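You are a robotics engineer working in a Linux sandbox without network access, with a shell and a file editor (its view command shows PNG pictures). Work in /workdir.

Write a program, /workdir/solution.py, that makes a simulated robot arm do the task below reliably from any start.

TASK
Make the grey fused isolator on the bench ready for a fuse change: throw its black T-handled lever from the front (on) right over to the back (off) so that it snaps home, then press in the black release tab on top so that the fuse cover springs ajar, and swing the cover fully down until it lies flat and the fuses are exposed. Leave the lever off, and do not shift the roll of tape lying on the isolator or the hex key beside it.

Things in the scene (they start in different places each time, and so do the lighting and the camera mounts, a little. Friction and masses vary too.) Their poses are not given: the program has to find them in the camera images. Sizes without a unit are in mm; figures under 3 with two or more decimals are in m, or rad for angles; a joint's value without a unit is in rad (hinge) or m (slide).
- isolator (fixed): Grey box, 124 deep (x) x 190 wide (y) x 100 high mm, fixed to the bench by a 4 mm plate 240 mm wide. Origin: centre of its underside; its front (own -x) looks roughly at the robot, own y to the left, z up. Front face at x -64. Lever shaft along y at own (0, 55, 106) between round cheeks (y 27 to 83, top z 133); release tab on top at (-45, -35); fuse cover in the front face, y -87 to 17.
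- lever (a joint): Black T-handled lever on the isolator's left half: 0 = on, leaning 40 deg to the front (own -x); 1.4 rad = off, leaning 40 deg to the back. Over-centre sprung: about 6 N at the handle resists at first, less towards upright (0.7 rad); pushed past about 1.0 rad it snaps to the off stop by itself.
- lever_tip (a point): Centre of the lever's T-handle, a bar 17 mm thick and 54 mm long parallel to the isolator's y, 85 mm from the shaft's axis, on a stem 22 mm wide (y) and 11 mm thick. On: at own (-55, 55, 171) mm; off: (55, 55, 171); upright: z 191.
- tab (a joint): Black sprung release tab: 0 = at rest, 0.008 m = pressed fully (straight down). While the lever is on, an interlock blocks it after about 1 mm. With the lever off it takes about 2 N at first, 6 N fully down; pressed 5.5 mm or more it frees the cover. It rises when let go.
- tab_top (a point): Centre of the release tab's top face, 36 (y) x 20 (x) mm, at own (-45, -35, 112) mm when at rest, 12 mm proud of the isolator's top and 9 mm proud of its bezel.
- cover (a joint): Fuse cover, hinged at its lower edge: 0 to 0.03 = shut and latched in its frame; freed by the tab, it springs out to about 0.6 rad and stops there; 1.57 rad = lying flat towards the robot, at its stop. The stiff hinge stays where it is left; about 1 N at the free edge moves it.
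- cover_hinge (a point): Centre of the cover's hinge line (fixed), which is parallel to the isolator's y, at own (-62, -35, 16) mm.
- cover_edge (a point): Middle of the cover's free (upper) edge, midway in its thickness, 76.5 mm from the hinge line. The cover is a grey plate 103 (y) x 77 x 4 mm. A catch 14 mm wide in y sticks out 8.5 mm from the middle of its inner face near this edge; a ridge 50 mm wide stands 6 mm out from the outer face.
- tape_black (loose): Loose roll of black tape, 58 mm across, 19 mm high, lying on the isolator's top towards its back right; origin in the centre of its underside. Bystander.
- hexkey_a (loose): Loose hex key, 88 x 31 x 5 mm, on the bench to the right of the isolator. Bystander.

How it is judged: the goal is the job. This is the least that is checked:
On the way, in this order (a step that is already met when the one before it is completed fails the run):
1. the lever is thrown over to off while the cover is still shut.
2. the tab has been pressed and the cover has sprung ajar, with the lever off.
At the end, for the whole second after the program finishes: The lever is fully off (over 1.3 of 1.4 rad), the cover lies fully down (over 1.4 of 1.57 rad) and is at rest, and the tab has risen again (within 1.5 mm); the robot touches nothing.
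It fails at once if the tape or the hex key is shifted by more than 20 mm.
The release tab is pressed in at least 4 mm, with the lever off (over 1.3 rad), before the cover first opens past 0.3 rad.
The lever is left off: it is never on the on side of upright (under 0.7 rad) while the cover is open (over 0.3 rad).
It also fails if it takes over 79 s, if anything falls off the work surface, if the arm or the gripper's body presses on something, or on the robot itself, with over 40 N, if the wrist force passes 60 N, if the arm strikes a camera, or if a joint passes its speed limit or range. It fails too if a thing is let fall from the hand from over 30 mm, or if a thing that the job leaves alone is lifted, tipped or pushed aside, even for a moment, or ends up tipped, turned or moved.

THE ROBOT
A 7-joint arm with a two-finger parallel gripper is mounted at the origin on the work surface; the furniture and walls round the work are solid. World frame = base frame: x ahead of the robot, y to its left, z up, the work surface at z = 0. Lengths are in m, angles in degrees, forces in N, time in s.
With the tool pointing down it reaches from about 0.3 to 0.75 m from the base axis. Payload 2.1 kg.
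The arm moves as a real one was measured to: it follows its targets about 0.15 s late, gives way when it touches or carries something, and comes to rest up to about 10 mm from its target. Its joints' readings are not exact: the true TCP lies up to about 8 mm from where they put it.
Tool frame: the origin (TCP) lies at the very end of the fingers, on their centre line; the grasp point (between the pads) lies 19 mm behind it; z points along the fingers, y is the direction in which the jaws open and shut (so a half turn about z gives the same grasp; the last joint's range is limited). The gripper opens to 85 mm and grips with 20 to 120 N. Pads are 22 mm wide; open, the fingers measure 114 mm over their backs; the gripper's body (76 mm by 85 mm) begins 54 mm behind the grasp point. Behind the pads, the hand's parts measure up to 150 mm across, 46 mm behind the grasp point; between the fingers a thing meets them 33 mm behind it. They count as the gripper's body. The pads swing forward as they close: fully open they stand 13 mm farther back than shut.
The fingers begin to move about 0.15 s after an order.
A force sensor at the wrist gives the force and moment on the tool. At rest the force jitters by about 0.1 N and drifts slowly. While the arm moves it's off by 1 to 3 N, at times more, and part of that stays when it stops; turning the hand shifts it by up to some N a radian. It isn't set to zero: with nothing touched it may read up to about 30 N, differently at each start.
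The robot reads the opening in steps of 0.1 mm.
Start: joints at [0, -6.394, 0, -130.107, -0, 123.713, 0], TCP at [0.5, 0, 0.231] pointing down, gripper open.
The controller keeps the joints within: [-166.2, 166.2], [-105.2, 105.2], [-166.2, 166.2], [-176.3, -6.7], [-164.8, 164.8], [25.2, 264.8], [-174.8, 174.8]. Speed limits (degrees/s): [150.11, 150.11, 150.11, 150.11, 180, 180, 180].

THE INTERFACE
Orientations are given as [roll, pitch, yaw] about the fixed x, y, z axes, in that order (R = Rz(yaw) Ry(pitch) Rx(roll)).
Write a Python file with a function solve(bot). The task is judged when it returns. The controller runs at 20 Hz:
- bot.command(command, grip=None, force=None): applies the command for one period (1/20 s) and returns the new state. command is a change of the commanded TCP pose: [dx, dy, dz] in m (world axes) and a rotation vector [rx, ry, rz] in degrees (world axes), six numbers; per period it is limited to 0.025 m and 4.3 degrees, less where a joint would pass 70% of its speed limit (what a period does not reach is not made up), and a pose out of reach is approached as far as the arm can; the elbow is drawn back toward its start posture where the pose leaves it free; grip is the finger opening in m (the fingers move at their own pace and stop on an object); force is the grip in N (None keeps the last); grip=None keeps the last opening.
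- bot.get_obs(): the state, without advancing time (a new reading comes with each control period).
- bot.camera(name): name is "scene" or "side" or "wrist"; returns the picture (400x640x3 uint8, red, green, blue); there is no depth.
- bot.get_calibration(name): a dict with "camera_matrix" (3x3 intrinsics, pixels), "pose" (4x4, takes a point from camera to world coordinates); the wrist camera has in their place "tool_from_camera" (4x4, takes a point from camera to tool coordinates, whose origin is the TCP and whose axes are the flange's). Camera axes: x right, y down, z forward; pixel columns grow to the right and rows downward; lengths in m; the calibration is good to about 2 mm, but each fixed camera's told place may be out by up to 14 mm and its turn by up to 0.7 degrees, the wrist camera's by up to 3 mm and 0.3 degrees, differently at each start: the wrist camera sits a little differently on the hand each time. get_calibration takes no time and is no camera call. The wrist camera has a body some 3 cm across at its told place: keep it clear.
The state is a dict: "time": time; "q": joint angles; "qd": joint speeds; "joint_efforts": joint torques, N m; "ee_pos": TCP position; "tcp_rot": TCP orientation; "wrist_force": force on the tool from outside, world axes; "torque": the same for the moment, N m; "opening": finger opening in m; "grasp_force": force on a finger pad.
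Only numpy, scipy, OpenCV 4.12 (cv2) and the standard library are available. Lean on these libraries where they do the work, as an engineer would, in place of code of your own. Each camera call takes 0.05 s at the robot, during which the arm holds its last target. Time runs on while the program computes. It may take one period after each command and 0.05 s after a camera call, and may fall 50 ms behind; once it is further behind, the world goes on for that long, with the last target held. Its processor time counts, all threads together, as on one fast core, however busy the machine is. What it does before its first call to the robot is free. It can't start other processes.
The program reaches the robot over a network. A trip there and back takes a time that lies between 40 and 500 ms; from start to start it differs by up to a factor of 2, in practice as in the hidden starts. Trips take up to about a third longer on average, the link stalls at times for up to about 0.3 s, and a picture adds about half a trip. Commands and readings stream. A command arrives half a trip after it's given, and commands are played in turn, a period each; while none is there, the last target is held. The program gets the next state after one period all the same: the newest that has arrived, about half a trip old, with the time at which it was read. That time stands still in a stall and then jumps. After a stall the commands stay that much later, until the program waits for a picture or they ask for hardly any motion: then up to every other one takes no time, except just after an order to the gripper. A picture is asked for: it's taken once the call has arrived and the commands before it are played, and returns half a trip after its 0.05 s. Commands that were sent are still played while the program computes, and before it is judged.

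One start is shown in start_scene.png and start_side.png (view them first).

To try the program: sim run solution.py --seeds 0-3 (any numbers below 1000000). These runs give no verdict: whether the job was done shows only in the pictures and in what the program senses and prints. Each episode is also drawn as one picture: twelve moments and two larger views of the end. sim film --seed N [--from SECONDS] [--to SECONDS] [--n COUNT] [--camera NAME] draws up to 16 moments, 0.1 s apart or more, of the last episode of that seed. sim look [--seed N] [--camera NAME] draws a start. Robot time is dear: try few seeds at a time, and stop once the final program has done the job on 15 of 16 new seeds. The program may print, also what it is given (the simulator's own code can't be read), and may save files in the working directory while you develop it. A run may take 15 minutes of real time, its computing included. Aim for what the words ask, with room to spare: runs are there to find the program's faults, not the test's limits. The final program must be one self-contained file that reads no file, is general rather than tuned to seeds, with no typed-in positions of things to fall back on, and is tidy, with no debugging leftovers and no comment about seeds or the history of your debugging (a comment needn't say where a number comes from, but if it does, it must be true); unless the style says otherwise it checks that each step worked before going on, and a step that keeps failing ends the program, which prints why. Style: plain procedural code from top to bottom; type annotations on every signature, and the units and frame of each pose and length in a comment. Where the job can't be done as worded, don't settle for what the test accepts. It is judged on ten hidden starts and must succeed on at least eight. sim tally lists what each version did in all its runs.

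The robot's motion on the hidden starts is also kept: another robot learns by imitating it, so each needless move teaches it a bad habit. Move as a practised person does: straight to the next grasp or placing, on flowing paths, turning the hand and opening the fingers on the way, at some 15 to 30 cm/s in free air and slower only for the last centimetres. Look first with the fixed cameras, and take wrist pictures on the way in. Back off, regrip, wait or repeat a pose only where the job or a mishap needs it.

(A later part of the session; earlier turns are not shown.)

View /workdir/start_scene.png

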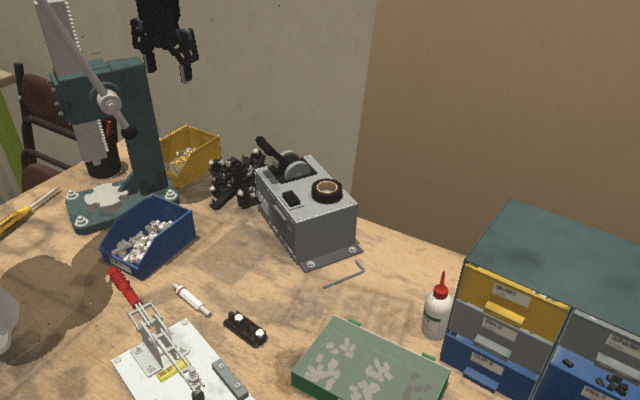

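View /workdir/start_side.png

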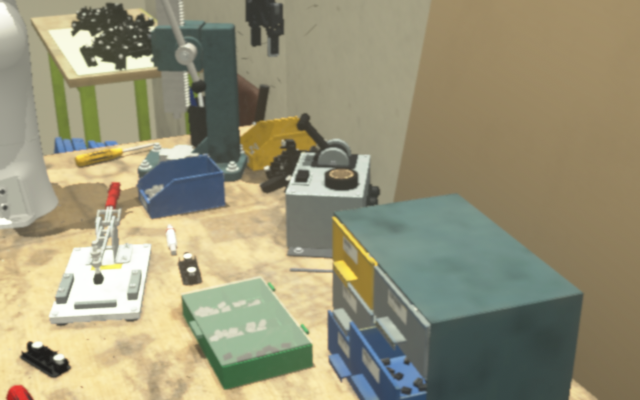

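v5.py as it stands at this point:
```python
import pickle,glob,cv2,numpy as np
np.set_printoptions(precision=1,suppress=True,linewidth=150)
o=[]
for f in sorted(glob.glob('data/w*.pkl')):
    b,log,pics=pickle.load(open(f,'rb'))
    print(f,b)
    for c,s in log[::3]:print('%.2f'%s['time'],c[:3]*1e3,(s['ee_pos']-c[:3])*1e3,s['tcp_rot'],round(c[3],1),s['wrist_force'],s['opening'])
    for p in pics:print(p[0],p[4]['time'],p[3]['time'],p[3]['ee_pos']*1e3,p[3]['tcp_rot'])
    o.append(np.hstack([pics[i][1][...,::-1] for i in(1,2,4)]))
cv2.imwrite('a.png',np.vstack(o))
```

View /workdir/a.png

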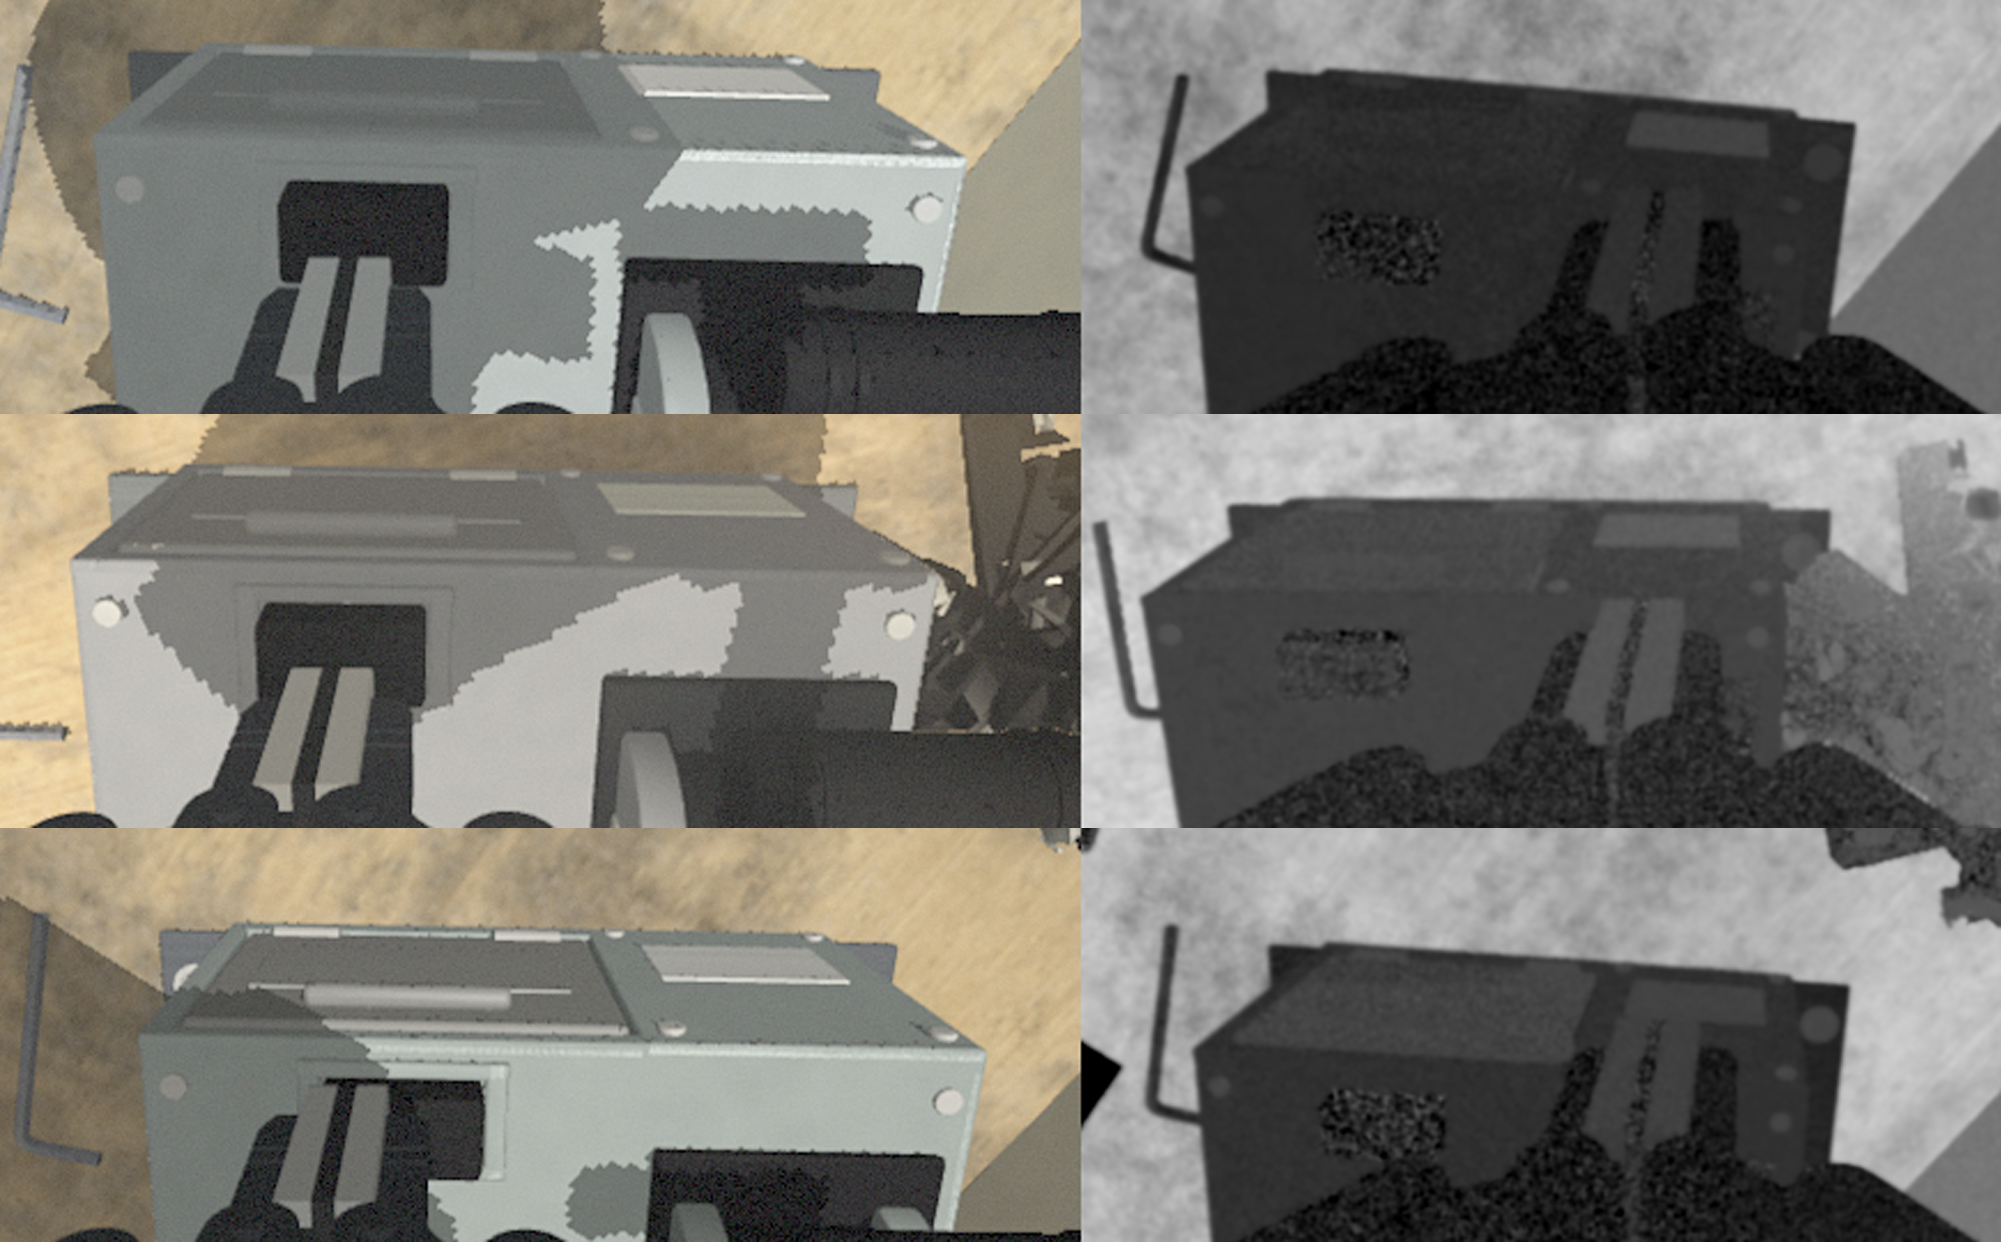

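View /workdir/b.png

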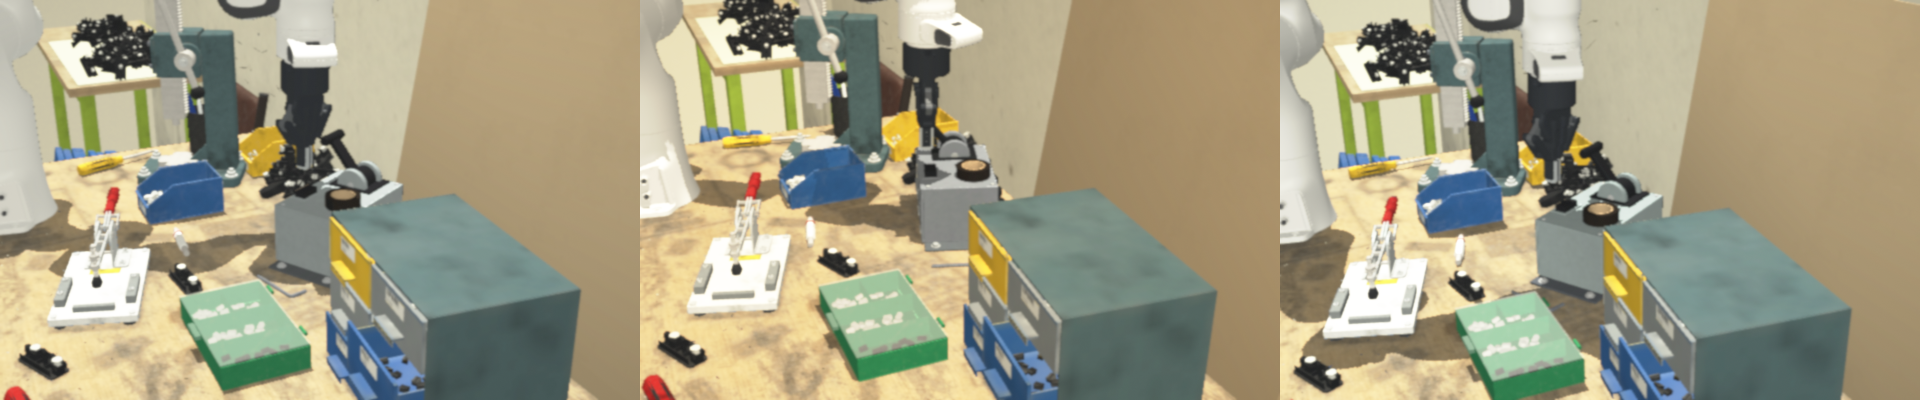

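```bash
cd /workdir; cat > solution.py <<'E'
"""Make the fused isolator ready for a fuse change: lever off, tab pressed, cover down.

The scene camera finds the isolator roughly and the wrist camera refines that on the way in.
All three steps are pushes with the shut fingertips, the hand pointing down, square to the box.

Frames: "world" is the robot's base frame; "own" is the isolator's (origin in the centre of its
underside, x to its back, y to its left, z up). A "pose" is [x, y, z, yaw] in the world, in m and
rad. Lengths are in m, angles in rad, speeds in m/s and forces in N unless marked otherwise.
"""
from typing import Any

import cv2
import numpy as np
from scipy.interpolate import PchipInterpolator
from scipy.optimize import least_squares
from scipy.spatial.transform import Rotation

MM = 1e-3
PERIOD = 0.05  # s
ATTEMPTS = 3


def grid(*axes: Any) -> np.ndarray:
    """Every combination of the axes' values, one per row, in their units."""
    return np.stack(np.meshgrid(*axes, indexing="ij"), -1).reshape(-1, len(axes))


# The isolator: corners of cuboids and single points (own frame, m).
BOX = grid([-64, 62], [-95, 95], [4, 100]) * MM
PLATE = grid([-60, 60], [-120, 120], [0, 4]) * MM
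TAB = grid([-55, -35], [-53, -17], [103, 112]) * MM
TAB_TOP = np.array([-45, -35, 112]) * MM
TAB_TRAVEL = 8 * MM
SHAFT = np.array([0, 55, 106]) * MM
LEVER_LENGTH = 85 * MM
HANDLE_RADIUS = 8.5 * MM
LEVER_UPRIGHT, LEVER_OFF = 0.7, 1.4
HINGE = np.array([-62, -35, 16]) * MM
COVER_LENGTH, COVER_HALF_WIDTH, COVER_HALF_THICKNESS = 76.5 * MM, 51.5 * MM, 2 * MM
COVER_FLAT = 1.57

# Points that look grey, wooden, black and bright from the scene camera (own frame, m).
GREY_POINTS = np.vstack([grid([-52, 0, 52], [-85, -40, 0, 85], [95]),
                         grid([-52, 52], [-85, 0], [12, 55]), grid([-50, 50], [-108], [4])]) * MM
WOOD_POINTS = np.vstack([grid([-80], [-110, -70, -30, 10], [0]), grid([-50, 0, 50], [-135], [0]),
                         grid([85], [-110, -85], [0]), grid([85], [-80, -30, 20], [110])]) * MM
BLACK_POINTS = np.vstack([grid([-45], [-45, -35, -25], [110]), grid([-55], [40, 55], [171]),
                          [[-42, 55, 156], [-30, 55, 142]], grid([-33, 33], [28], [102])]) * MM
BRIGHT_POINTS = np.vstack([grid([-45], [-80, -68, 3], [100]), grid([-20], [-35, 5], [100]),
                           grid([10, 45], [8], [100]), [[0, 27, 118]]]) * MM

# The shut hand: cuboids round the fingers and their links (tool frame, m).
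HAND = [grid([-12, 12], [-17, 17], [-45, 0]) * MM, grid([-20, 20], [-75, 75], [-75, -30]) * MM]
PAD_HALF_WIDTH = 11 * MM

# Places of the fingertips (own frame, m).
VIEWPOINT = np.array([-95, 55, 210]) * MM
OVER_TAB = TAB_TOP + [0, 0, 20 * MM]
OVER_COVER = np.array([-80, -62, 122]) * MM  # between the cover's catch and its right edge
CLEAR_OF_COVER = np.array([-125, -62, 85]) * MM

FAST, WORKING, GENTLE = 0.28, 0.12, 0.05  # m/s
ACCELERATION = 0.7  # m/s^2
FORCE_LIMIT = 35.0


class StepFailed(Exception):
    """A step did not work; the message says why."""


# ---------------------------------------------------------------- geometry

def to_world(pose: np.ndarray, points: np.ndarray) -> np.ndarray:
    """Own points (n x 3, m) in the world (m), for one pose or for each of a stack of poses."""
    x, y, z, yaw = np.moveaxis(pose[..., None], -2, 0)
    cos, sin = np.cos(yaw), np.sin(yaw)
    px, py, pz = points.T
    return np.stack([x + cos * px - sin * py, y + sin * px + cos * py, z + pz], -1)


def to_own(pose: np.ndarray, point: np.ndarray) -> np.ndarray:
    """A world point (m) in the isolator's own frame (m)."""
    return Rotation.from_euler("z", -pose[3]).apply(point - pose[:3])


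def project(camera: np.ndarray, points: np.ndarray) -> np.ndarray:
    """Pixels of points (m) under a 3 x 4 projection matrix made for their frame."""
    homogeneous = points @ camera[:, :3].T + camera[:, 3]
    return (homogeneous[..., :2] / homogeneous[..., 2:]).astype(np.float32)


def lever_point(angle: float, radius: float = LEVER_LENGTH) -> np.ndarray:
    """The point of the lever at a radius (m) from the shaft (own frame, m)."""
    lean = angle - LEVER_UPRIGHT
    return SHAFT + radius * np.array([np.sin(lean), 0, np.cos(lean)])


def cover_points(angle: float, points: np.ndarray) -> np.ndarray:
    """Points given from the hinge's centre with the cover shut (m), swung open (own frame, m)."""
    return HINGE + Rotation.from_euler("y", -angle).apply(points)


# ---------------------------------------------------------------- vision

def take_picture(bot: Any, name: str) -> dict:
    """A picture, its projection from the world and the outlines of the hand in it (pixels)."""
    image = bot.camera(name)
    calibration = bot.get_calibration(name)
    intrinsics = calibration["camera_matrix"]
    if name != "wrist":
        return {"image": image, "camera": intrinsics @ np.linalg.inv(calibration["pose"])[:3]}
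    state = bot.get_obs()
    tool = np.eye(4)  # tool to world, m
    tool[:3, :3] = Rotation.from_euler("xyz", state["tcp_rot"], degrees=True).as_matrix()
    tool[:3, 3] = state["ee_pos"]
    from_tool = intrinsics @ np.linalg.inv(calibration["tool_from_camera"])[:3]
    return {"image": image, "camera": from_tool @ np.linalg.inv(tool),
            "hand": [cv2.convexHull(project(from_tool, part)) for part in HAND]}


def colour_maps(image: np.ndarray, blur: float) -> tuple[np.ndarray, np.ndarray]:
    """Warmth (red over blue: tells wood from grey, in shadow too) and log brightness."""
    red, green, blue = cv2.split(cv2.GaussianBlur(image.astype(np.float32), (0, 0), blur))
    total = red + green + blue
    return (red - blue) / (total + 10), np.log(total / 3 + 5)


def sample(values: np.ndarray, pixels: np.ndarray, outside: float = np.nan) -> np.ndarray:
    """A map's values at an n x m array of pixels."""
    return cv2.remap(values, pixels.astype(np.float32), None, cv2.INTER_LINEAR,
                     borderValue=outside)


def find_isolator(view: dict) -> np.ndarray:
    """The isolator's rough pose: the best match of its colours anywhere within the arm's reach."""
    warmth, brightness = colour_maps(view["image"], 2.0)
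    warm = np.clip((warmth + 0.01) / 0.12, 0, 1)
    bright = np.clip((brightness - np.median(brightness) + 1.0) / 0.8, 0, 1)
    cues = [(GREY_POINTS, 1 - warm), (WOOD_POINTS, warm),
            (BLACK_POINTS, 1 - bright), (BRIGHT_POINTS, bright)]

    def match(poses: np.ndarray) -> np.ndarray:
        return np.mean([sample(values, project(view["camera"], to_world(poses, points)), 0).mean(1)
                        for points, values in cues], 0)

    poses = grid(np.arange(0.2, 0.75, 0.015), np.arange(-0.7, 0.7, 0.015), [0],
                 np.radians(np.arange(-40, 41, 10)))
    poses = poses[np.abs(np.hypot(poses[:, 0], poses[:, 1]) - 0.55) < 0.2]
    poses[:, 3] += np.arctan2(poses[:, 1], poses[:, 0])  # its front looks roughly at the robot
    steps = np.linspace(-1, 1, 7)
    best = poses[np.argsort(-match(poses))[:10]]
    poses = (best[:, None] + grid(12 * MM * steps, 12 * MM * steps, [0], 0.12 * steps)).reshape(-1, 4)
    scores = match(poses)
    if scores.max() < 0.68:
        raise StepFailed(f"the scene camera does not show the isolator (match {scores.max():.2f})")
    return poses[scores.argmax()]


def silhouette(view: dict, pose: np.ndarray, corners: np.ndarray) -> np.ndarray:
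    """The outline (pixels) of a convex solid with these corners (own frame, m)."""
    return cv2.convexHull(project(view["camera"], to_world(pose, corners)))


def outline_samples(view: dict, pose: np.ndarray, corners: np.ndarray,
                    hidden_by: list[np.ndarray]) -> tuple[np.ndarray, np.ndarray]:
    """Points (own frame, m) on a solid's outline that lie clear of other outlines (pixels),
    and the outward normal of each in the picture."""
    pixels = project(view["camera"], to_world(pose, corners))
    ring = cv2.convexHull(pixels, returnPoints=False).ravel()
    height, width = view["image"].shape[:2]
    points, normals = [], []
    for first, second in zip(ring, np.roll(ring, -1)):
        along = pixels[second] - pixels[first]
        length = np.linalg.norm(along)
        shares = (np.arange(length // 6) + 0.5) / max(length // 6, 1)
        edge = corners[first] + shares[:, None] * (corners[second] - corners[first])
        for point, (u, v) in zip(edge, project(view["camera"], to_world(pose, edge)).tolist()):
            if 0 < u < width and 0 < v < height and all(
                    cv2.pointPolygonTest(other, (u, v), True) < -2 for other in hidden_by):
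                points.append(point)
                normals.append([along[1] / length, -along[0] / length])
    return np.reshape(points, (-1, 3)), np.reshape(normals, (-1, 2))


def edge_maps(image: np.ndarray) -> tuple[np.ndarray, np.ndarray]:
    """Warmth and brightness, scaled so that a clear edge is a step of about 1 or more."""
    warmth, brightness = colour_maps(image, 1.0)
    return warmth / 0.08, brightness / 0.7


def edge_strength(values: np.ndarray, pixels: np.ndarray, normals: np.ndarray,
                  reach: int) -> np.ndarray:
    """The outward rise of a map at each shift from -reach to reach pixels along the normals."""
    shifts = np.arange(-reach - 1, reach + 2)
    profiles = sample(values, pixels[:, None] + shifts[:, None] * normals[:, None])
    return np.tanh(2 * np.nan_to_num(profiles[:, 2:] - profiles[:, :-2]).clip(0))


def measure_edges(view: dict, maps: tuple[np.ndarray, np.ndarray], pose: np.ndarray,
                  cover_open: bool, reach: int) -> tuple[np.ndarray, np.ndarray, np.ndarray]:
    """Outline points of the box, its plate and the tab (own frame, m), how many pixels each
    moves outward per unit of the pose, and the edge strengths along their normals."""
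    hidden = list(view["hand"])
    if cover_open:
        margin = COVER_HALF_WIDTH + 5 * MM
        leaf = grid([0], [-margin, margin], [0, COVER_LENGTH + 10 * MM])
        swept = np.vstack([cover_points(angle, leaf) for angle in np.linspace(0.4, COVER_FLAT, 4)])
        hidden.append(silhouette(view, pose, swept))
    box, plate = silhouette(view, pose, BOX), silhouette(view, pose, PLATE)
    warmth, brightness = maps
    parts = []
    for corners, values, others in ((BOX, warmth, [plate]), (PLATE, warmth, [box]),
                                    (TAB, brightness, [])):
        points, normals = outline_samples(view, pose, corners, hidden + others)
        if len(points):
            pixels = project(view["camera"], to_world(pose, points))
            moved = project(view["camera"], to_world(pose + MM * np.eye(4), points))
            jacobian = ((moved - pixels) * normals).sum(-1).T / MM
            parts.append((points, jacobian, edge_strength(values, pixels, normals, reach)))
    if not parts:
        raise StepFailed("the isolator is out of the wrist camera's view")
    return tuple(np.vstack(column) for column in zip(*parts))


def refine_pose(view: dict, pose: np.ndarray, cover_open: bool) -> np.ndarray:
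    """The isolator's pose, from its outline in a wrist picture and a rough pose."""
    maps = edge_maps(view["image"])
    span, reach = (8 * MM, 24) if cover_open else (32 * MM, 70)  # m, pixels
    _, jacobian, strength = measure_edges(view, maps, pose, cover_open, reach)
    steps = np.linspace(-span, span, 25)
    changes = grid(steps, steps, [0], 4 * steps[::2])
    columns = np.rint(changes @ jacobian.T + reach).astype(int).clip(0, 2 * reach)
    votes = cv2.GaussianBlur(strength, (13, 1), 2.5)[np.arange(len(strength)), columns]
    height = pose[2]
    pose = pose + changes[votes.sum(1).argmax()]
    for reach in (8, 4, 3):  # pixels
        _, jacobian, strength = measure_edges(view, maps, pose, cover_open, reach)
        seen = strength.max(1) > 0.4
        if seen.sum() < 20:
            raise StepFailed("the wrist camera shows too little of the isolator's outline")
        weights = (strength[seen] - 0.7 * strength[seen].max(1, keepdims=True)).clip(0)
        shifts = weights @ np.arange(-reach, reach + 1) / weights.sum(1)

        def misfit(change: np.ndarray) -> np.ndarray:
            return np.append(jacobian[seen] @ change - shifts,
                             (pose[2] + change[2] - height) / (5 * MM))

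        fit = least_squares(misfit, np.zeros(4), loss="cauchy", x_scale=MM)
        pose = pose + fit.x
    agreement = np.sum(np.abs(fit.fun[:-1]) < 1.5) / len(seen)
    if agreement < 0.45:
        raise StepFailed(f"only {agreement:.0%} of the isolator's outline fits the wrist picture")
    return pose


def cover_angle(view: dict, pose: np.ndarray) -> float:
    """How far the cover is open, from its outline against the bench; 0 if it does not stand out."""
    warmth, _ = edge_maps(view["image"])
    leaf = grid([-COVER_HALF_THICKNESS, COVER_HALF_THICKNESS],
                [-COVER_HALF_WIDTH, COVER_HALF_WIDTH], [0, COVER_LENGTH])
    hidden = view["hand"] + [silhouette(view, pose, BOX), silhouette(view, pose, PLATE)]
    best_angle, best_score = 0.0, 0.35
    for angle in np.arange(0.3, COVER_FLAT + 0.05, 0.025):
        points, normals = outline_samples(view, pose, cover_points(angle, leaf), hidden)
        if len(points) >= 15:
            pixels = project(view["camera"], to_world(pose, points))
            score = edge_strength(warmth, pixels, normals, 1).mean()
            if score > best_score:
                best_angle, best_score = angle, score
    return best_angle


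def lever_is_off(view: dict, pose: np.ndarray) -> bool:
    """Whether a fixed camera shows the black lever at its off stop, against a lighter ground."""
    _, brightness = colour_maps(view["image"], 1.0)
    radii = np.linspace(0.6, 1, 5) * LEVER_LENGTH
    lever = np.array([lever_point(LEVER_OFF, radius) for radius in radii])
    beside = np.array([lever_point(LEVER_OFF + turn, LEVER_LENGTH + extra)
                       for turn, extra in ((-0.45, 0), (-0.2, 30 * MM), (0.2, 30 * MM), (0.45, 0))])
    steps = np.arange(-16, 17, 2)  # pixels: the camera's told place is only roughly right
    shifts = grid(steps, steps)[:, None]
    dark, light = (sample(brightness, project(view["camera"], to_world(pose, points)) + shifts, 0)
                   for points in (lever, beside))
    return bool(np.max(np.median(light, 1) - dark.max(1)) > 0.4)


# ---------------------------------------------------------------- motion

def command(bot: Any, target: np.ndarray, goal: np.ndarray) -> dict:
    """Move the hand's target pose to a nearby goal pose in one period, fingers shut."""
    change = goal - target
    target[:] = goal
    return bot.command([*change[:3], 0, 0, np.degrees(change[3])], grip=0.0)


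def follow(bot: Any, target: np.ndarray, pose: np.ndarray,
           waypoints: list[tuple[np.ndarray, float]]) -> None:
    """Lead the fingertips smoothly through waypoints (own frame, m; speed there, m/s) to a stop,
    turning the hand square to the isolator. `target` is the commanded pose, kept up to date."""
    knots = np.array([to_own(pose, target[:3])] + [point for point, _ in waypoints])
    chords = np.append(0, np.linalg.norm(np.diff(knots, axis=0), axis=1).clip(1e-5).cumsum())
    stations = np.linspace(0, chords[-1], 300)
    points = to_world(pose, PchipInterpolator(chords, knots)(stations))
    distance = np.append(0, np.linalg.norm(np.diff(points, axis=0), axis=1).cumsum())
    limit = np.interp(stations, chords[1:], [speed for _, speed in waypoints])
    limit[[0, -1]] = 0
    speed = np.sqrt(np.min(limit ** 2 + 2 * ACCELERATION * np.abs(distance[:, None] - distance), 1))
    times = np.append(0, np.cumsum(2 * np.diff(distance) / (speed[1:] + speed[:-1])))
    path = np.column_stack([points, np.interp(distance, distance[[0, -1]], [target[3], pose[3]])])
    unloaded = bot.get_obs()["wrist_force"]
    sent = [target.copy()]
    for moment in np.linspace(0, times[-1], int(times[-1] / PERIOD) + 2)[1:]:
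        sent.append(np.array([np.interp(moment, times, column) for column in path.T]))
        force = np.linalg.norm(command(bot, target, sent[-1])["wrist_force"] - unloaded)
        if force > FORCE_LIMIT:
            for goal in sent[::-1][:20]:
                command(bot, target, goal)
            raise StepFailed(f"the hand met something with {force:.0f} N and backed off")


def press_down(bot: Any, target: np.ndarray, unloaded: np.ndarray, force: float) -> None:
    """Go on pressing straight down until a stop pushes back with the given force (N)."""
    for _ in range(30):
        if bot.get_obs()["wrist_force"][2] - unloaded[2] > force:
            return
        command(bot, target, target - [0, 0, 0.5 * MM, 0])


# ---------------------------------------------------------------- the steps

def approach(bot: Any, target: np.ndarray) -> np.ndarray:
    """Bring the hand in front of the lever and return the isolator's pose as seen from there."""
    for attempt in range(1, ATTEMPTS + 1):
        try:
            pose = find_isolator(take_picture(bot, "scene"))
            start, end = target[:3], to_world(pose, VIEWPOINT[None])[0]
            # Swing round the base first, so that the hand draws in only once clear of the start.
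            middle = (start + end) / 2
            middle[:2] *= max(1, np.hypot(*start[:2]) / np.hypot(*middle[:2]))
            via = [(to_own(pose, middle), FAST)] if attempt == 1 else []
            follow(bot, target, pose, via + [(VIEWPOINT, FAST)])
            return refine_pose(take_picture(bot, "wrist"), pose, cover_open=False)
        except StepFailed as failure:
            reason = failure
    raise StepFailed(f"could not locate the isolator: {reason}")


def throw_lever(bot: Any, target: np.ndarray, pose: np.ndarray) -> None:
    """Sweep the handle over along its arc with the side of the fingers; end over the tab."""
    def behind_handle(angle: float, overlap: float) -> np.ndarray:
        """Fingertips (own frame, m) that touch the handle and reach `overlap` (m) below it."""
        return lever_point(angle) - [HANDLE_RADIUS + PAD_HALF_WIDTH, 0, overlap]

    for attempt in range(ATTEMPTS):
        way_in = [(OVER_TAB + np.array([-50, 30, 30]) * MM, FAST)] if attempt else []
        # The fingers rise a little faster than the handle, so that friction helps it up.
        follow(bot, target, pose, way_in + [
            (behind_handle(0, 20 * MM) + np.array([-20, 0, 10]) * MM, 0.15),
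            (behind_handle(0, 20 * MM) + np.array([-10, 0, -4]) * MM, 0.07),
            (behind_handle(0, 20 * MM), 0.07),
            (behind_handle(0.3, 16 * MM), WORKING),
            (behind_handle(0.7, 14 * MM), WORKING),
            (behind_handle(1.2 + 0.05 * attempt, 12 * MM), WORKING)])
        follow(bot, target, pose, [(OVER_TAB + np.array([15, 20, 18]) * MM, FAST), (OVER_TAB, 0.15)])
        if lever_is_off(take_picture(bot, "side"), pose):
            return
    raise StepFailed("the lever does not stay at its off stop")


def release_cover(bot: Any, target: np.ndarray, pose: np.ndarray) -> tuple[np.ndarray, float]:
    """Press the tab home; return the isolator's pose anew and the angle the cover sprang to."""
    for attempt in range(ATTEMPTS):
        unloaded = bot.get_obs()["wrist_force"]
        way_in = [(OVER_TAB, WORKING)] if attempt else []
        follow(bot, target, pose, way_in + [(TAB_TOP + [0, 0, 6 * MM], 0.08), (TAB_TOP, GENTLE),
                                            (TAB_TOP - [0, 0, TAB_TRAVEL], GENTLE)])
        press_down(bot, target, unloaded, 8.0)
        follow(bot, target, pose, [(TAB_TOP + [0, 0, 12 * MM], 0.15), (OVER_COVER, 0.2)])
        view = take_picture(bot, "wrist")
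        pose = refine_pose(view, pose, cover_open=True)
        angle = cover_angle(view, pose)
        if angle > 0.4:
            return pose, angle
    raise StepFailed("the cover does not spring ajar when the tab is pressed")


def lower_cover(bot: Any, target: np.ndarray, pose: np.ndarray, angle: float) -> None:
    """Reach in behind the cover's free edge, sweep it down to its stop and lift the hand clear."""
    def on_cover(angle: float, radius: float) -> np.ndarray:
        """Fingertips (own frame, m) whose front edge meets the inner face at a radius (m)."""
        touched = cover_points(angle, np.array([COVER_HALF_THICKNESS, 0, radius]))
        return np.array([touched[0] + PAD_HALF_WIDTH, OVER_COVER[1], touched[2]])

    for _ in range(ATTEMPTS):
        unloaded = bot.get_obs()["wrist_force"]
        # The fingers slide outward as they go, so that friction helps the cover open.
        sweep = np.linspace([min(angle, 1.3), 66 * MM], [COVER_FLAT, 74 * MM], 5)
        first = on_cover(*sweep[0])
        follow(bot, target, pose, [(first + np.array([2, 0, 20]) * MM, 0.15)] + [
            (on_cover(*point), speed)
            for point, speed in zip(sweep, (0.08, WORKING, WORKING, WORKING, GENTLE))])
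        press_down(bot, target, unloaded, 4.0)
        follow(bot, target, pose, [(CLEAR_OF_COVER, 0.2)])
        view = take_picture(bot, "wrist")
        pose = refine_pose(view, pose, cover_open=True)
        angle = cover_angle(view, pose)
        if angle > 1.46:
            return
        if angle == 0:
            raise StepFailed("the wrist camera does not show the open cover")
    raise StepFailed(f"the cover stays at {angle:.2f} rad instead of lying flat")


def solve(bot: Any) -> None:
    """Do the job, or print why it had to stop."""
    state = bot.get_obs()
    target = np.append(state["ee_pos"], np.radians(state["tcp_rot"][2]))  # commanded pose
    try:
        pose = approach(bot, target)
        throw_lever(bot, target, pose)
        pose, angle = release_cover(bot, target, pose)
        lower_cover(bot, target, pose, angle)
    except StepFailed as failure:
        print(f"Stopped: {failure}.")
        return
    print("Done: the lever is off and the cover lies flat.")
E
cat > t1.py <<'E'
import pickle,glob,cv2,numpy as np,time
import solution as S
np.set_printoptions(precision=1,suppress=True,linewidth=150)
class B:
    def __init__(s,p):s.p=p
    def camera(s,n):return s.p[1]
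    def get_calibration(s,n):return s.p[2]
    def get_obs(s):return s.p[3]
def view(p):return S.take_picture(B(p),p[0])
def draw(v,pose,k=2,angle=None):
    im=cv2.resize(((v['image'][...,::-1]/255)**.7*255).astype('u1'),None,fx=k,fy=k,interpolation=cv2.INTER_CUBIC)
    pts,_,st=S.measure_edges(v,S.edge_maps(v['image']),pose,angle is not None,1)
    for u,s in zip(S.project(v['camera'],S.to_world(pose,pts)),st.max(1)):cv2.circle(im,tuple(np.rint((u+.5)*k-.5).astype(int)),1,(0,255,0) if s>.4 else (0,0,255),-1)
    for h in v['hand']:cv2.polylines(im,[(h*k).astype(int)],True,(255,0,0))
    if angle: cv2.polylines(im,[((S.silhouette(v,pose,S.cover_points(angle,S.grid([-.002,.002],[-.0515,.0515],[0,.0765])))+.5)*k).astype(int)],True,(0,255,255))
    return im
if __name__=='__main__':
  o=[]
  for f in sorted(glob.glob('data/w*.pkl')):
    b,log,pics=pickle.load(open(f,'rb'))
    p0=S.find_isolator(view(pics[0]));print(p0*[1e3,1e3,1e3,57.3]);r=[]
    for i in(1,2,3,4):
        v=view(pics[i]);t=time.process_time();p=S.refine_pose(v,p0,False);print('  ',p*[1e3,1e3,1e3,57.3],time.process_time()-t,S.cover_angle(v,p),time.process_time()-t)
        if i in(1,4):r.append(draw(v,p)[300:750,50:1200])
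    print(S.lever_is_off(view(pics[5]),p))
    o.append(np.hstack(r))
  cv2.imwrite('a.png',np.vstack(o))
E
python3 t1.py
```

View /workdir/a.png

```text
[ 485.  -397.     0.   -58.4]
   [ 476.8 -413.4    4.1  -62. ] 0.25661858000000004 0.4500000000000001 0.5706805899999998
   [ 481.3 -405.1    5.2  -60.2] 0.1621763300000003 0.0 0.5169992900000002
   [ 481.5 -408.2    1.5  -60. ] 0.21077031000000002 0.0 0.5552232500000001
   [ 482.9 -403.3    4.1  -60. ] 0.2749990800000002 0.0 0.5527564660000004
False
[ 470.  -307.     0.   -17.5]
   [ 467.8 -321.2    4.3  -19.3] 0.21703328899999974 0.0 0.5588143819999996
   [ 472.9 -318.2    4.6  -18.7] 0.20499878800000015 0.0 0.5514068610000002
   [ 475.9 -320.1   -0.8  -18.7] 0.25433413099999935 0.0 0.5809784519999992
   [ 474.2 -314.6    2.6  -18.7] 0.2234632310000002 0.0 0.5361590500000002
False
[ 440.  -385.     0.   -55.8]
   [ 444.9 -408.9    2.5  -59.2] 0.18085259899999961 0.47500000000000014 0.526364279
   [ 453.5 -402.3    3.3  -57.1] 0.1795132499999994 0.0 0.5260992909999995
   [ 454.2 -405.9   -0.2  -56.7] 0.22258331000000098 0.0 0.5585577090000005
   [ 455.3 -400.6    2.8  -56.8] 0.21617967099999902 0.0 0.5576000089999997
False
```

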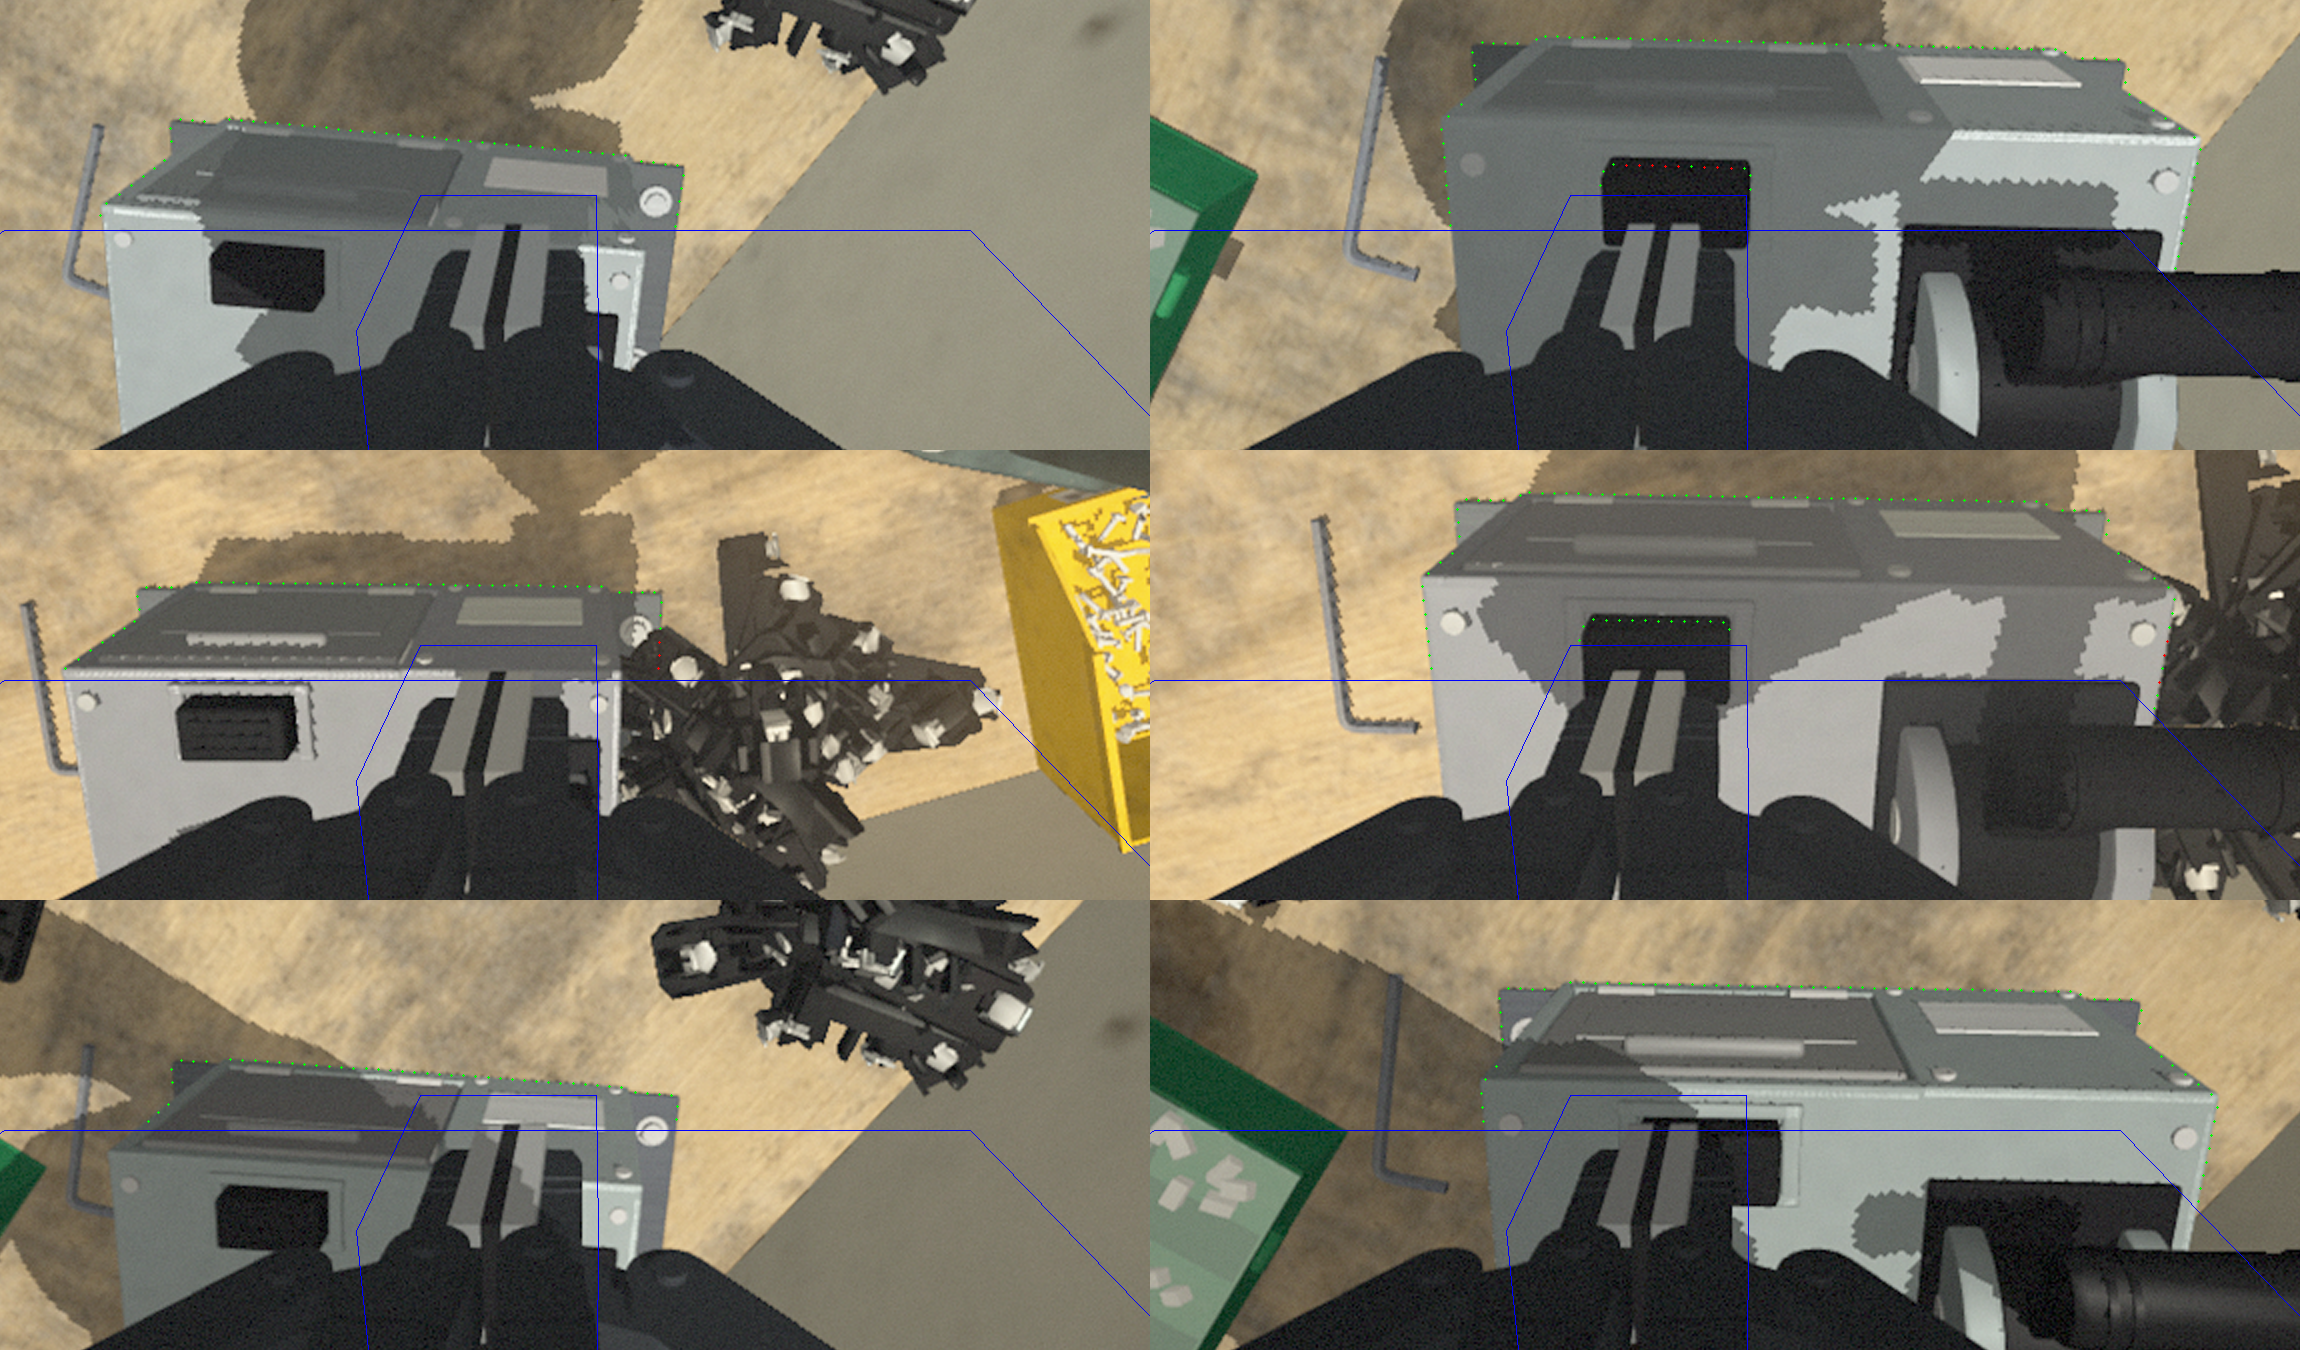

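```bash
cd /workdir; python3 - <<'E'
import re
s=open('solution.py').read()
s=s.replace("HAND = [grid([-12, 12], [-17, 17], [-45, 0]) * MM, grid([-20, 20], [-75, 75], [-75, -30]) * MM]","HAND = [grid([-10, 10], [-15, 15], [-50, 0]) * MM, grid([-16, 16], [-65, 65], [-75, -46]) * MM]")
a=s.index("    pixels = project(view[\"camera\"], to_world(pose, corners))\n    ring");b=s.index("def edge_maps")
s=s[:a]+'''    pixels = project(view["camera"], to_world(pose, corners))
    ring = cv2.convexHull(pixels, returnPoints=False).ravel()
    along = pixels[np.roll(ring, -1)] - pixels[ring]
    lengths = np.linalg.norm(along, axis=1)
    stations = np.append(0, lengths.cumsum())
    places = np.interp(np.arange(3, stations[-1], 6), stations, np.arange(len(stations)))
    sides, shares = places.astype(int), places[:, None] % 1
    points = (1 - shares) * corners[ring[sides]] + shares * corners[np.roll(ring, -1)[sides]]
    normals = (along[:, ::-1] * [1, -1] / lengths[:, None])[sides]
    visible = np.ones(view["image"].shape[:2], np.uint8)
    for outline in hidden_by:
        cv2.fillConvexPoly(visible, np.rint(outline).astype(np.int32), 0)
    clear = sample(visible, project(view["camera"], to_world(pose, points))[None], 0)[0] > 0
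    return points[clear], normals[clear]


'''+s[b:]
s=s.replace('''    hidden = view["hand"] + [silhouette(view, pose, BOX), silhouette(view, pose, PLATE)]
''','''    hidden = view["hand"] + [silhouette(view, pose, 1.08 * solid) for solid in (BOX, PLATE)]
''')
s=s.replace('''    image = bot.camera(name)
''','''    for _ in range(SETTLING_PERIODS if name == "wrist" else 0):
        bot.command([0] * 6)
    image = bot.camera(name)
''').replace("ATTEMPTS = 3\n","ATTEMPTS = 3\nSETTLING_PERIODS = 5  # the arm trails its target; a wrist picture needs it at rest\n")
s=s.replace('''    state = bot.get_obs()
    target =''','''    cv2.setNumThreads(1)
    state = bot.get_obs()
    target =''')
open('solution.py','w').write(s)
t=open('t1.py').read().replace("    def get_obs","    def command(s,c):pass\n    def get_obs").replace("import solution as S","import solution as S\ncv2.setNumThreads(1)")
open('t1.py','w').write(t)
E
python3 t1.py; OPENBLAS_NUM_THREADS=1 python3 t1.py | head -5
cat > t2.py <<'E'
from t1 import *
from collections import defaultdict
R=defaultdict(list)
for f in sorted(glob.glob('data/w*.pkl')):
    b,log,pics=pickle.load(open(f,'rb'))
    p0=S.find_isolator(view(pics[0]))
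    for i in(2,4):
        v=view(pics[i]);p=S.refine_pose(v,p0,False)
        pts,J,st=S.measure_edges(v,S.edge_maps(v['image']),p,False,4)
        D=defaultdict(list)
        for q,s in zip((pts*1e3).round(3),st):
            if s.max()<.4:continue
            w=(s-.7*s.max()).clip(0)
            k=tuple(int(x) if x==int(x) else '*' for x in q);D[k].append(w@np.arange(-4,5)/w.sum())
        for k in D:R[k,i].append(np.median(D[k]))
for k in sorted(R,key=str):print(k,np.array(R[k]))
E
python3 t2.py
```

```text
[ 485.  -397.     0.   -58.4]
   [ 477.  -413.4    3.6  -62.1] 0.19111782999999982 0.0 0.42699478
   [ 481.4 -405.     4.5  -60.3] 0.2113208499999999 0.0 0.44981724000000023
   [ 481.6 -408.2    1.5  -59.9] 0.23132025999999994 0.0 0.486103489
   [ 482.9 -403.3    4.1  -60. ] 0.22817848200000013 0.0 0.46853314300000015
False
[ 470.  -307.     0.   -17.5]
   [ 468.1 -321.3    2.8  -19.4] 0.19121653000000016 0.0 0.39661266999999967
   [ 473.3 -318.1    2.9  -18.9] 0.19415826000000003 0.0 0.3859281000000001
   [ 475.9 -320.1   -0.7  -18.7] 0.19220359100000017 0.0 0.44834269800000026
   [ 474.2 -314.6    2.7  -18.8] 0.2363388679999998 0.0 0.490438621
False
[ 440.  -385.     0.   -55.8]
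   [ 444.9 -408.9    2.   -59.3] 0.17655604900000021 0.0 0.41626436700000014
   [ 453.3 -402.1    3.3  -57.2] 0.17554610100000012 0.0 0.39961871199999965
   [ 454.1 -405.9   -0.   -56.7] 0.2238451270000006 0.0 0.47699320800000056
   [ 455.1 -400.6    3.1  -56.8] 0.23993036999999973 0.0 0.4636517119999999
False
[ 485.  -397.     0.   -58.4]
   [ 477.  -413.4    3.6  -62.1] 0.037092051000000015 0.0 0.07615411000000005
   [ 481.4 -405.     4.5  -60.3] 0.04429815100000001 0.0 0.08369018000000006
   [ 481.6 -408.2    1.5  -59.9] 0.07386914 0.0 0.11995902000000003
   [ 482.9 -403.3    4.1  -60. ] 0.05005462000000005 0.0 0.09944690999999994
(('*', -120, 4), 2) [ 0.4  1.7 -0.2]
(('*', -120, 4), 4) [ 0.5  1.5 -0.1]
(('*', -17, 103), 2) [0.5 1.1 0.5]
(('*', -17, 103), 4) [0.2]
(('*', -17, 112), 4) [-0.3 -0.3]
(('*', -53, 112), 2) [-1.4 -1.4]
(('*', -53, 112), 4) [-0.9 -1.4]
(('*', -95, 100), 2) [ 0.7  0.9 -0.1]
(('*', -95, 100), 4) [-0.   0.1 -0.1]
(('*', 120, 4), 2) [ 0.  -0.   0.2]
(('*', 120, 4), 4) [-2.  -2.  -1.2]
(('*', 95, 100), 4) [0.2 0.  0.1]
((-35, '*', 112), 2) [-2.7]
((-35, '*', 112), 4) [-4.]
((-35, -17, '*'), 2) [-2.4]
((-55, '*', 103), 2) [2.1 1.5 2.5]
((-55, '*', 103), 4) [3.2 2.9 3.3]
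((-55, -17, '*'), 4) [-0.3 -0.3]
((-55, -53, '*'), 2) [-0.9 -0.6 -0. ]
((-55, -53, '*'), 4) [-0.6 -1.3]
((-60, '*', 0), 2) [-0.7 -0.5 -0.7]
((-60, '*', 0), 4) [-1.  -0.8 -0.6]
((-60, -120, '*'), 2) [-1.4 -1. ]
((-60, -120, '*'), 4) [-0.9]
((-60, 120, '*'), 2) [-0.7 -0.3]
((-60, 120, '*'), 4) [-1.7]
((-64, '*', 4), 2) [-0.1 -0.  -0.1]
((-64, '*', 4), 4) [-0.1 -0.1 -0. ]
((-64, -95, '*'), 2) [0.3 0.2 0.8]
((-64, -95, '*'), 4) [1.2 0.2 0.5]
((-64, 95, '*'), 2) [ 0.3 -0.1 -0.1]
((-64, 95, '*'), 4) [0.7 1.  0.7]
```

```bash
cd /workdir; sed -i 's/BOX = grid(\[-64, 62\], \[-95, 95\], \[4, 100\])/BOX = grid([-64, 62], [-95, 95], [9, 100])/; s/PLATE = grid(\[-60, 60\]/PLATE = grid([-58, 58]/; s/np.rint(changes @ jacobian.T + reach)/np.rint(np.einsum("ck,pk->cp", changes, jacobian) + reach)/' solution.py; python3 t1.py; python3 t2.py | grep -E "55|35|64|58"
cat > harness.py <<'E'

import pickle as _p, time as _t
_solve=solve
class _Rec:
    def __init__(s,b):s.b=b;s.log=[];s.pics=[];s.ev=[];s.c=np.r_[b.get_obs()['ee_pos'],0.]
    def command(s,c,**k):
        s.c=s.c+[c[0],c[1],c[2],c[5]];o=s.b.command(c,**k);s.log.append((s.c,o));return o
    def camera(s,n):
        im=s.b.camera(n);s.pics.append((n,im,s.b.get_calibration(n),s.b.get_obs(),len(s.log)));return im
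    def __getattr__(s,n):return getattr(s.b,n)
def solve(bot):
    r=_Rec(bot)
    def wrap(n):
        f=globals()[n]
        def g(*a,**k):
            x=f(*a,**k);r.ev.append((n,len(r.log),x))
            if n!='follow':print(n,round(bot.get_obs()['time'],2),np.round(x,4) if x is not None else '')
            return x
        globals()[n]=g
    for n in('find_isolator','refine_pose','cover_angle','lever_is_off','follow','press_down'):wrap(n)
    try:_solve(r)
    finally:
        n=f'data/r{_t.time_ns()//10**8%10**7}.pkl';print(n);_p.dump((r.ev,r.log,r.pics),open(n,'wb'))
E
cat solution.py harness.py > dev.py; sim run dev.py --seeds 0-1
```

```text
[ 485.  -397.     0.   -58.4]
   [ 476.7 -412.3    2.   -61.9] 0.03961216000000012 0.0 0.07683470999999997
   [ 481.  -403.9    3.4  -60. ] 0.03955293000000015 0.0 0.07767138000000018
   [ 480.9 -407.2    1.2  -60. ] 0.042135279999999886 0.0 0.08221006799999997
   [ 482.3 -402.4    3.9  -60.1] 0.041711218999999966 0.0 0.08198137000000005
False
[ 470.  -307.     0.   -17.5]
   [ 467.1 -320.4    1.8  -19.2] 0.04751575099999972 0.0 0.0857515809999998
   [ 471.9 -316.1    4.2  -18.6] 0.05171238099999975 0.0 0.09107363999999984
   [ 474.8 -319.8   -0.9  -18.7] 0.044650519999999805 0.0 0.0857408989999997
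   [ 473.1 -314.2    2.6  -18.8] 0.04081378099999977 0.0 0.08160834099999992
False
[ 440.  -385.     0.   -55.8]
   [ 444.4 -407.3    1.5  -59. ] 0.0399012700000001 0.0 0.08036238100000004
   [ 452.7 -400.6    2.7  -57. ] 0.039310009999999895 0.0 0.08398625900000001
   [ 453.3 -404.8   -0.3  -56.8] 0.04378960799999998 0.0 0.08429930899999993
   [ 454.3 -399.6    2.7  -57. ] 0.03974791999999994 0.0 0.07976246100000006
False
((-35, '*', 112), 2) [-0.7]
((-35, '*', 112), 4) [-3.4]
((-35, -17, '*'), 2) [-1.7]
((-55, '*', 103), 2) [0.1 0.1 0.4]
((-55, '*', 103), 4) [1.4 0.6 1.4]
((-55, -17, '*'), 4) [-0.4 -0.6]
((-55, -53, '*'), 2) [-1.4 -1.3 -1.1]
((-55, -53, '*'), 4) [-1.5 -2.3]
((-58, '*', 0), 2) [-0.8 -0.2 -0.5]
((-58, '*', 0), 4) [-0.1  0.1  0.3]
((-58, -120, '*'), 2) [0.8]
((-58, 120, '*'), 4) [-0.5 -1.7]
((-64, '*', 9), 2) [0.  0.1 0. ]
((-64, '*', 9), 4) [-0.1 -0.1 -0. ]
((-64, -95, '*'), 2) [-0.6 -0.6 -0. ]
((-64, -95, '*'), 4) [-0.3 -1.4 -0.3]
((-64, 95, '*'), 2) [-1.5 -0.6]
((-64, 95, '*'), 4) [-0.7 -1.2 -0.6]
seed 0: stopped at 5.64 s: the program stopped with an error, or used up its computing time (5.64 s, 0.07 s of it while the program computed)
  peaks (forces smoothed over 0.04 s; joint_speed as a share of its limit): {'wrist_N': 6.67, 'joint_speed': 0.33}
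  printed:
    Traceback (most recent call last):
      File "/workdir/dev.py", line 450, in solve
        try:_solve(r)
            ~~~~~~^^^
      File "/workdir/dev.py", line 423, in solve
        throw_lever(bot, target, pose)
        ~~~~~~~~~~~^^^^^^^^^^^^^^^^^^^
      File "/workdir/dev.py", line 367, in throw_lever
        if lever_is_off(take_picture(bot, "side"), pose):
           ~~~~~~~~~~~~^^^^^^^^^^^^^^^^^^^^^^^^^^^^^^^^^
      File "/workdir/dev.py", line 446, in g
        if n!='follow':print(n,round(bot.get_obs()['time'],2),np.round(x,4) if x is not None else '')
                                                              ~~~~~~~~^^^^^
    numpy._core._exceptions._UFuncOutputCastingError: Cannot cast ufunc 'multiply' output from dtype('float64') to dtype('bool') with casting rule 'same_kind'
    find_isolator 0.37 [ 0.485 -0.397  0.    -1.02 ]
    refine_pose 2.47 [ 0.4815 -0.4026  0.0042 -1.0517]
    data/r2175808.pkl
seed 1: stopped at 5.38 s: the program stopped with an error, or used up its computing time (5.38 s, 0.08 s of it while the program computed)
  peaks (forces smoothed over 0.04 s; joint_speed as a share of its limit): {'wrist_N': 6.6, 'joint_speed': 0.17}
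  printed:
    Traceback (most recent call last):
      File "/workdir/dev.py", line 450, in solve
        try:_solve(r)
            ~~~~~~^^^
      File "/workdir/dev.py", line 423, in solve
        throw_lever(bot, target, pose)
        ~~~~~~~~~~~^^^^^^^^^^^^^^^^^^^
      File "/workdir/dev.py", line 367, in throw_lever
        if lever_is_off(take_picture(bot, "side"), pose):
           ~~~~~~~~~~~~^^^^^^^^^^^^^^^^^^^^^^^^^^^^^^^^^
      File "/workdir/dev.py", line 446, in g
        if n!='follow':print(n,round(bot.get_obs()['time'],2),np.round(x,4) if x is not None else '')
                                                              ~~~~~~~~^^^^^
    numpy._core._exceptions._UFuncOutputCastingError: Cannot cast ufunc 'multiply' output from dtype('float64') to dtype('bool') with casting rule 'same_kind'
    find_isolator 0.31 [ 0.47  -0.307  0.    -0.306]
    refine_pose 2.27 [ 0.4737 -0.3162  0.0011 -0.3228]
    data/r2175793.pkl
seed 0 drawn, picture: /workdir/pics/film_9_0.png
seed 1 drawn, picture: /workdir/pics/film_9_1.png
2 run
```

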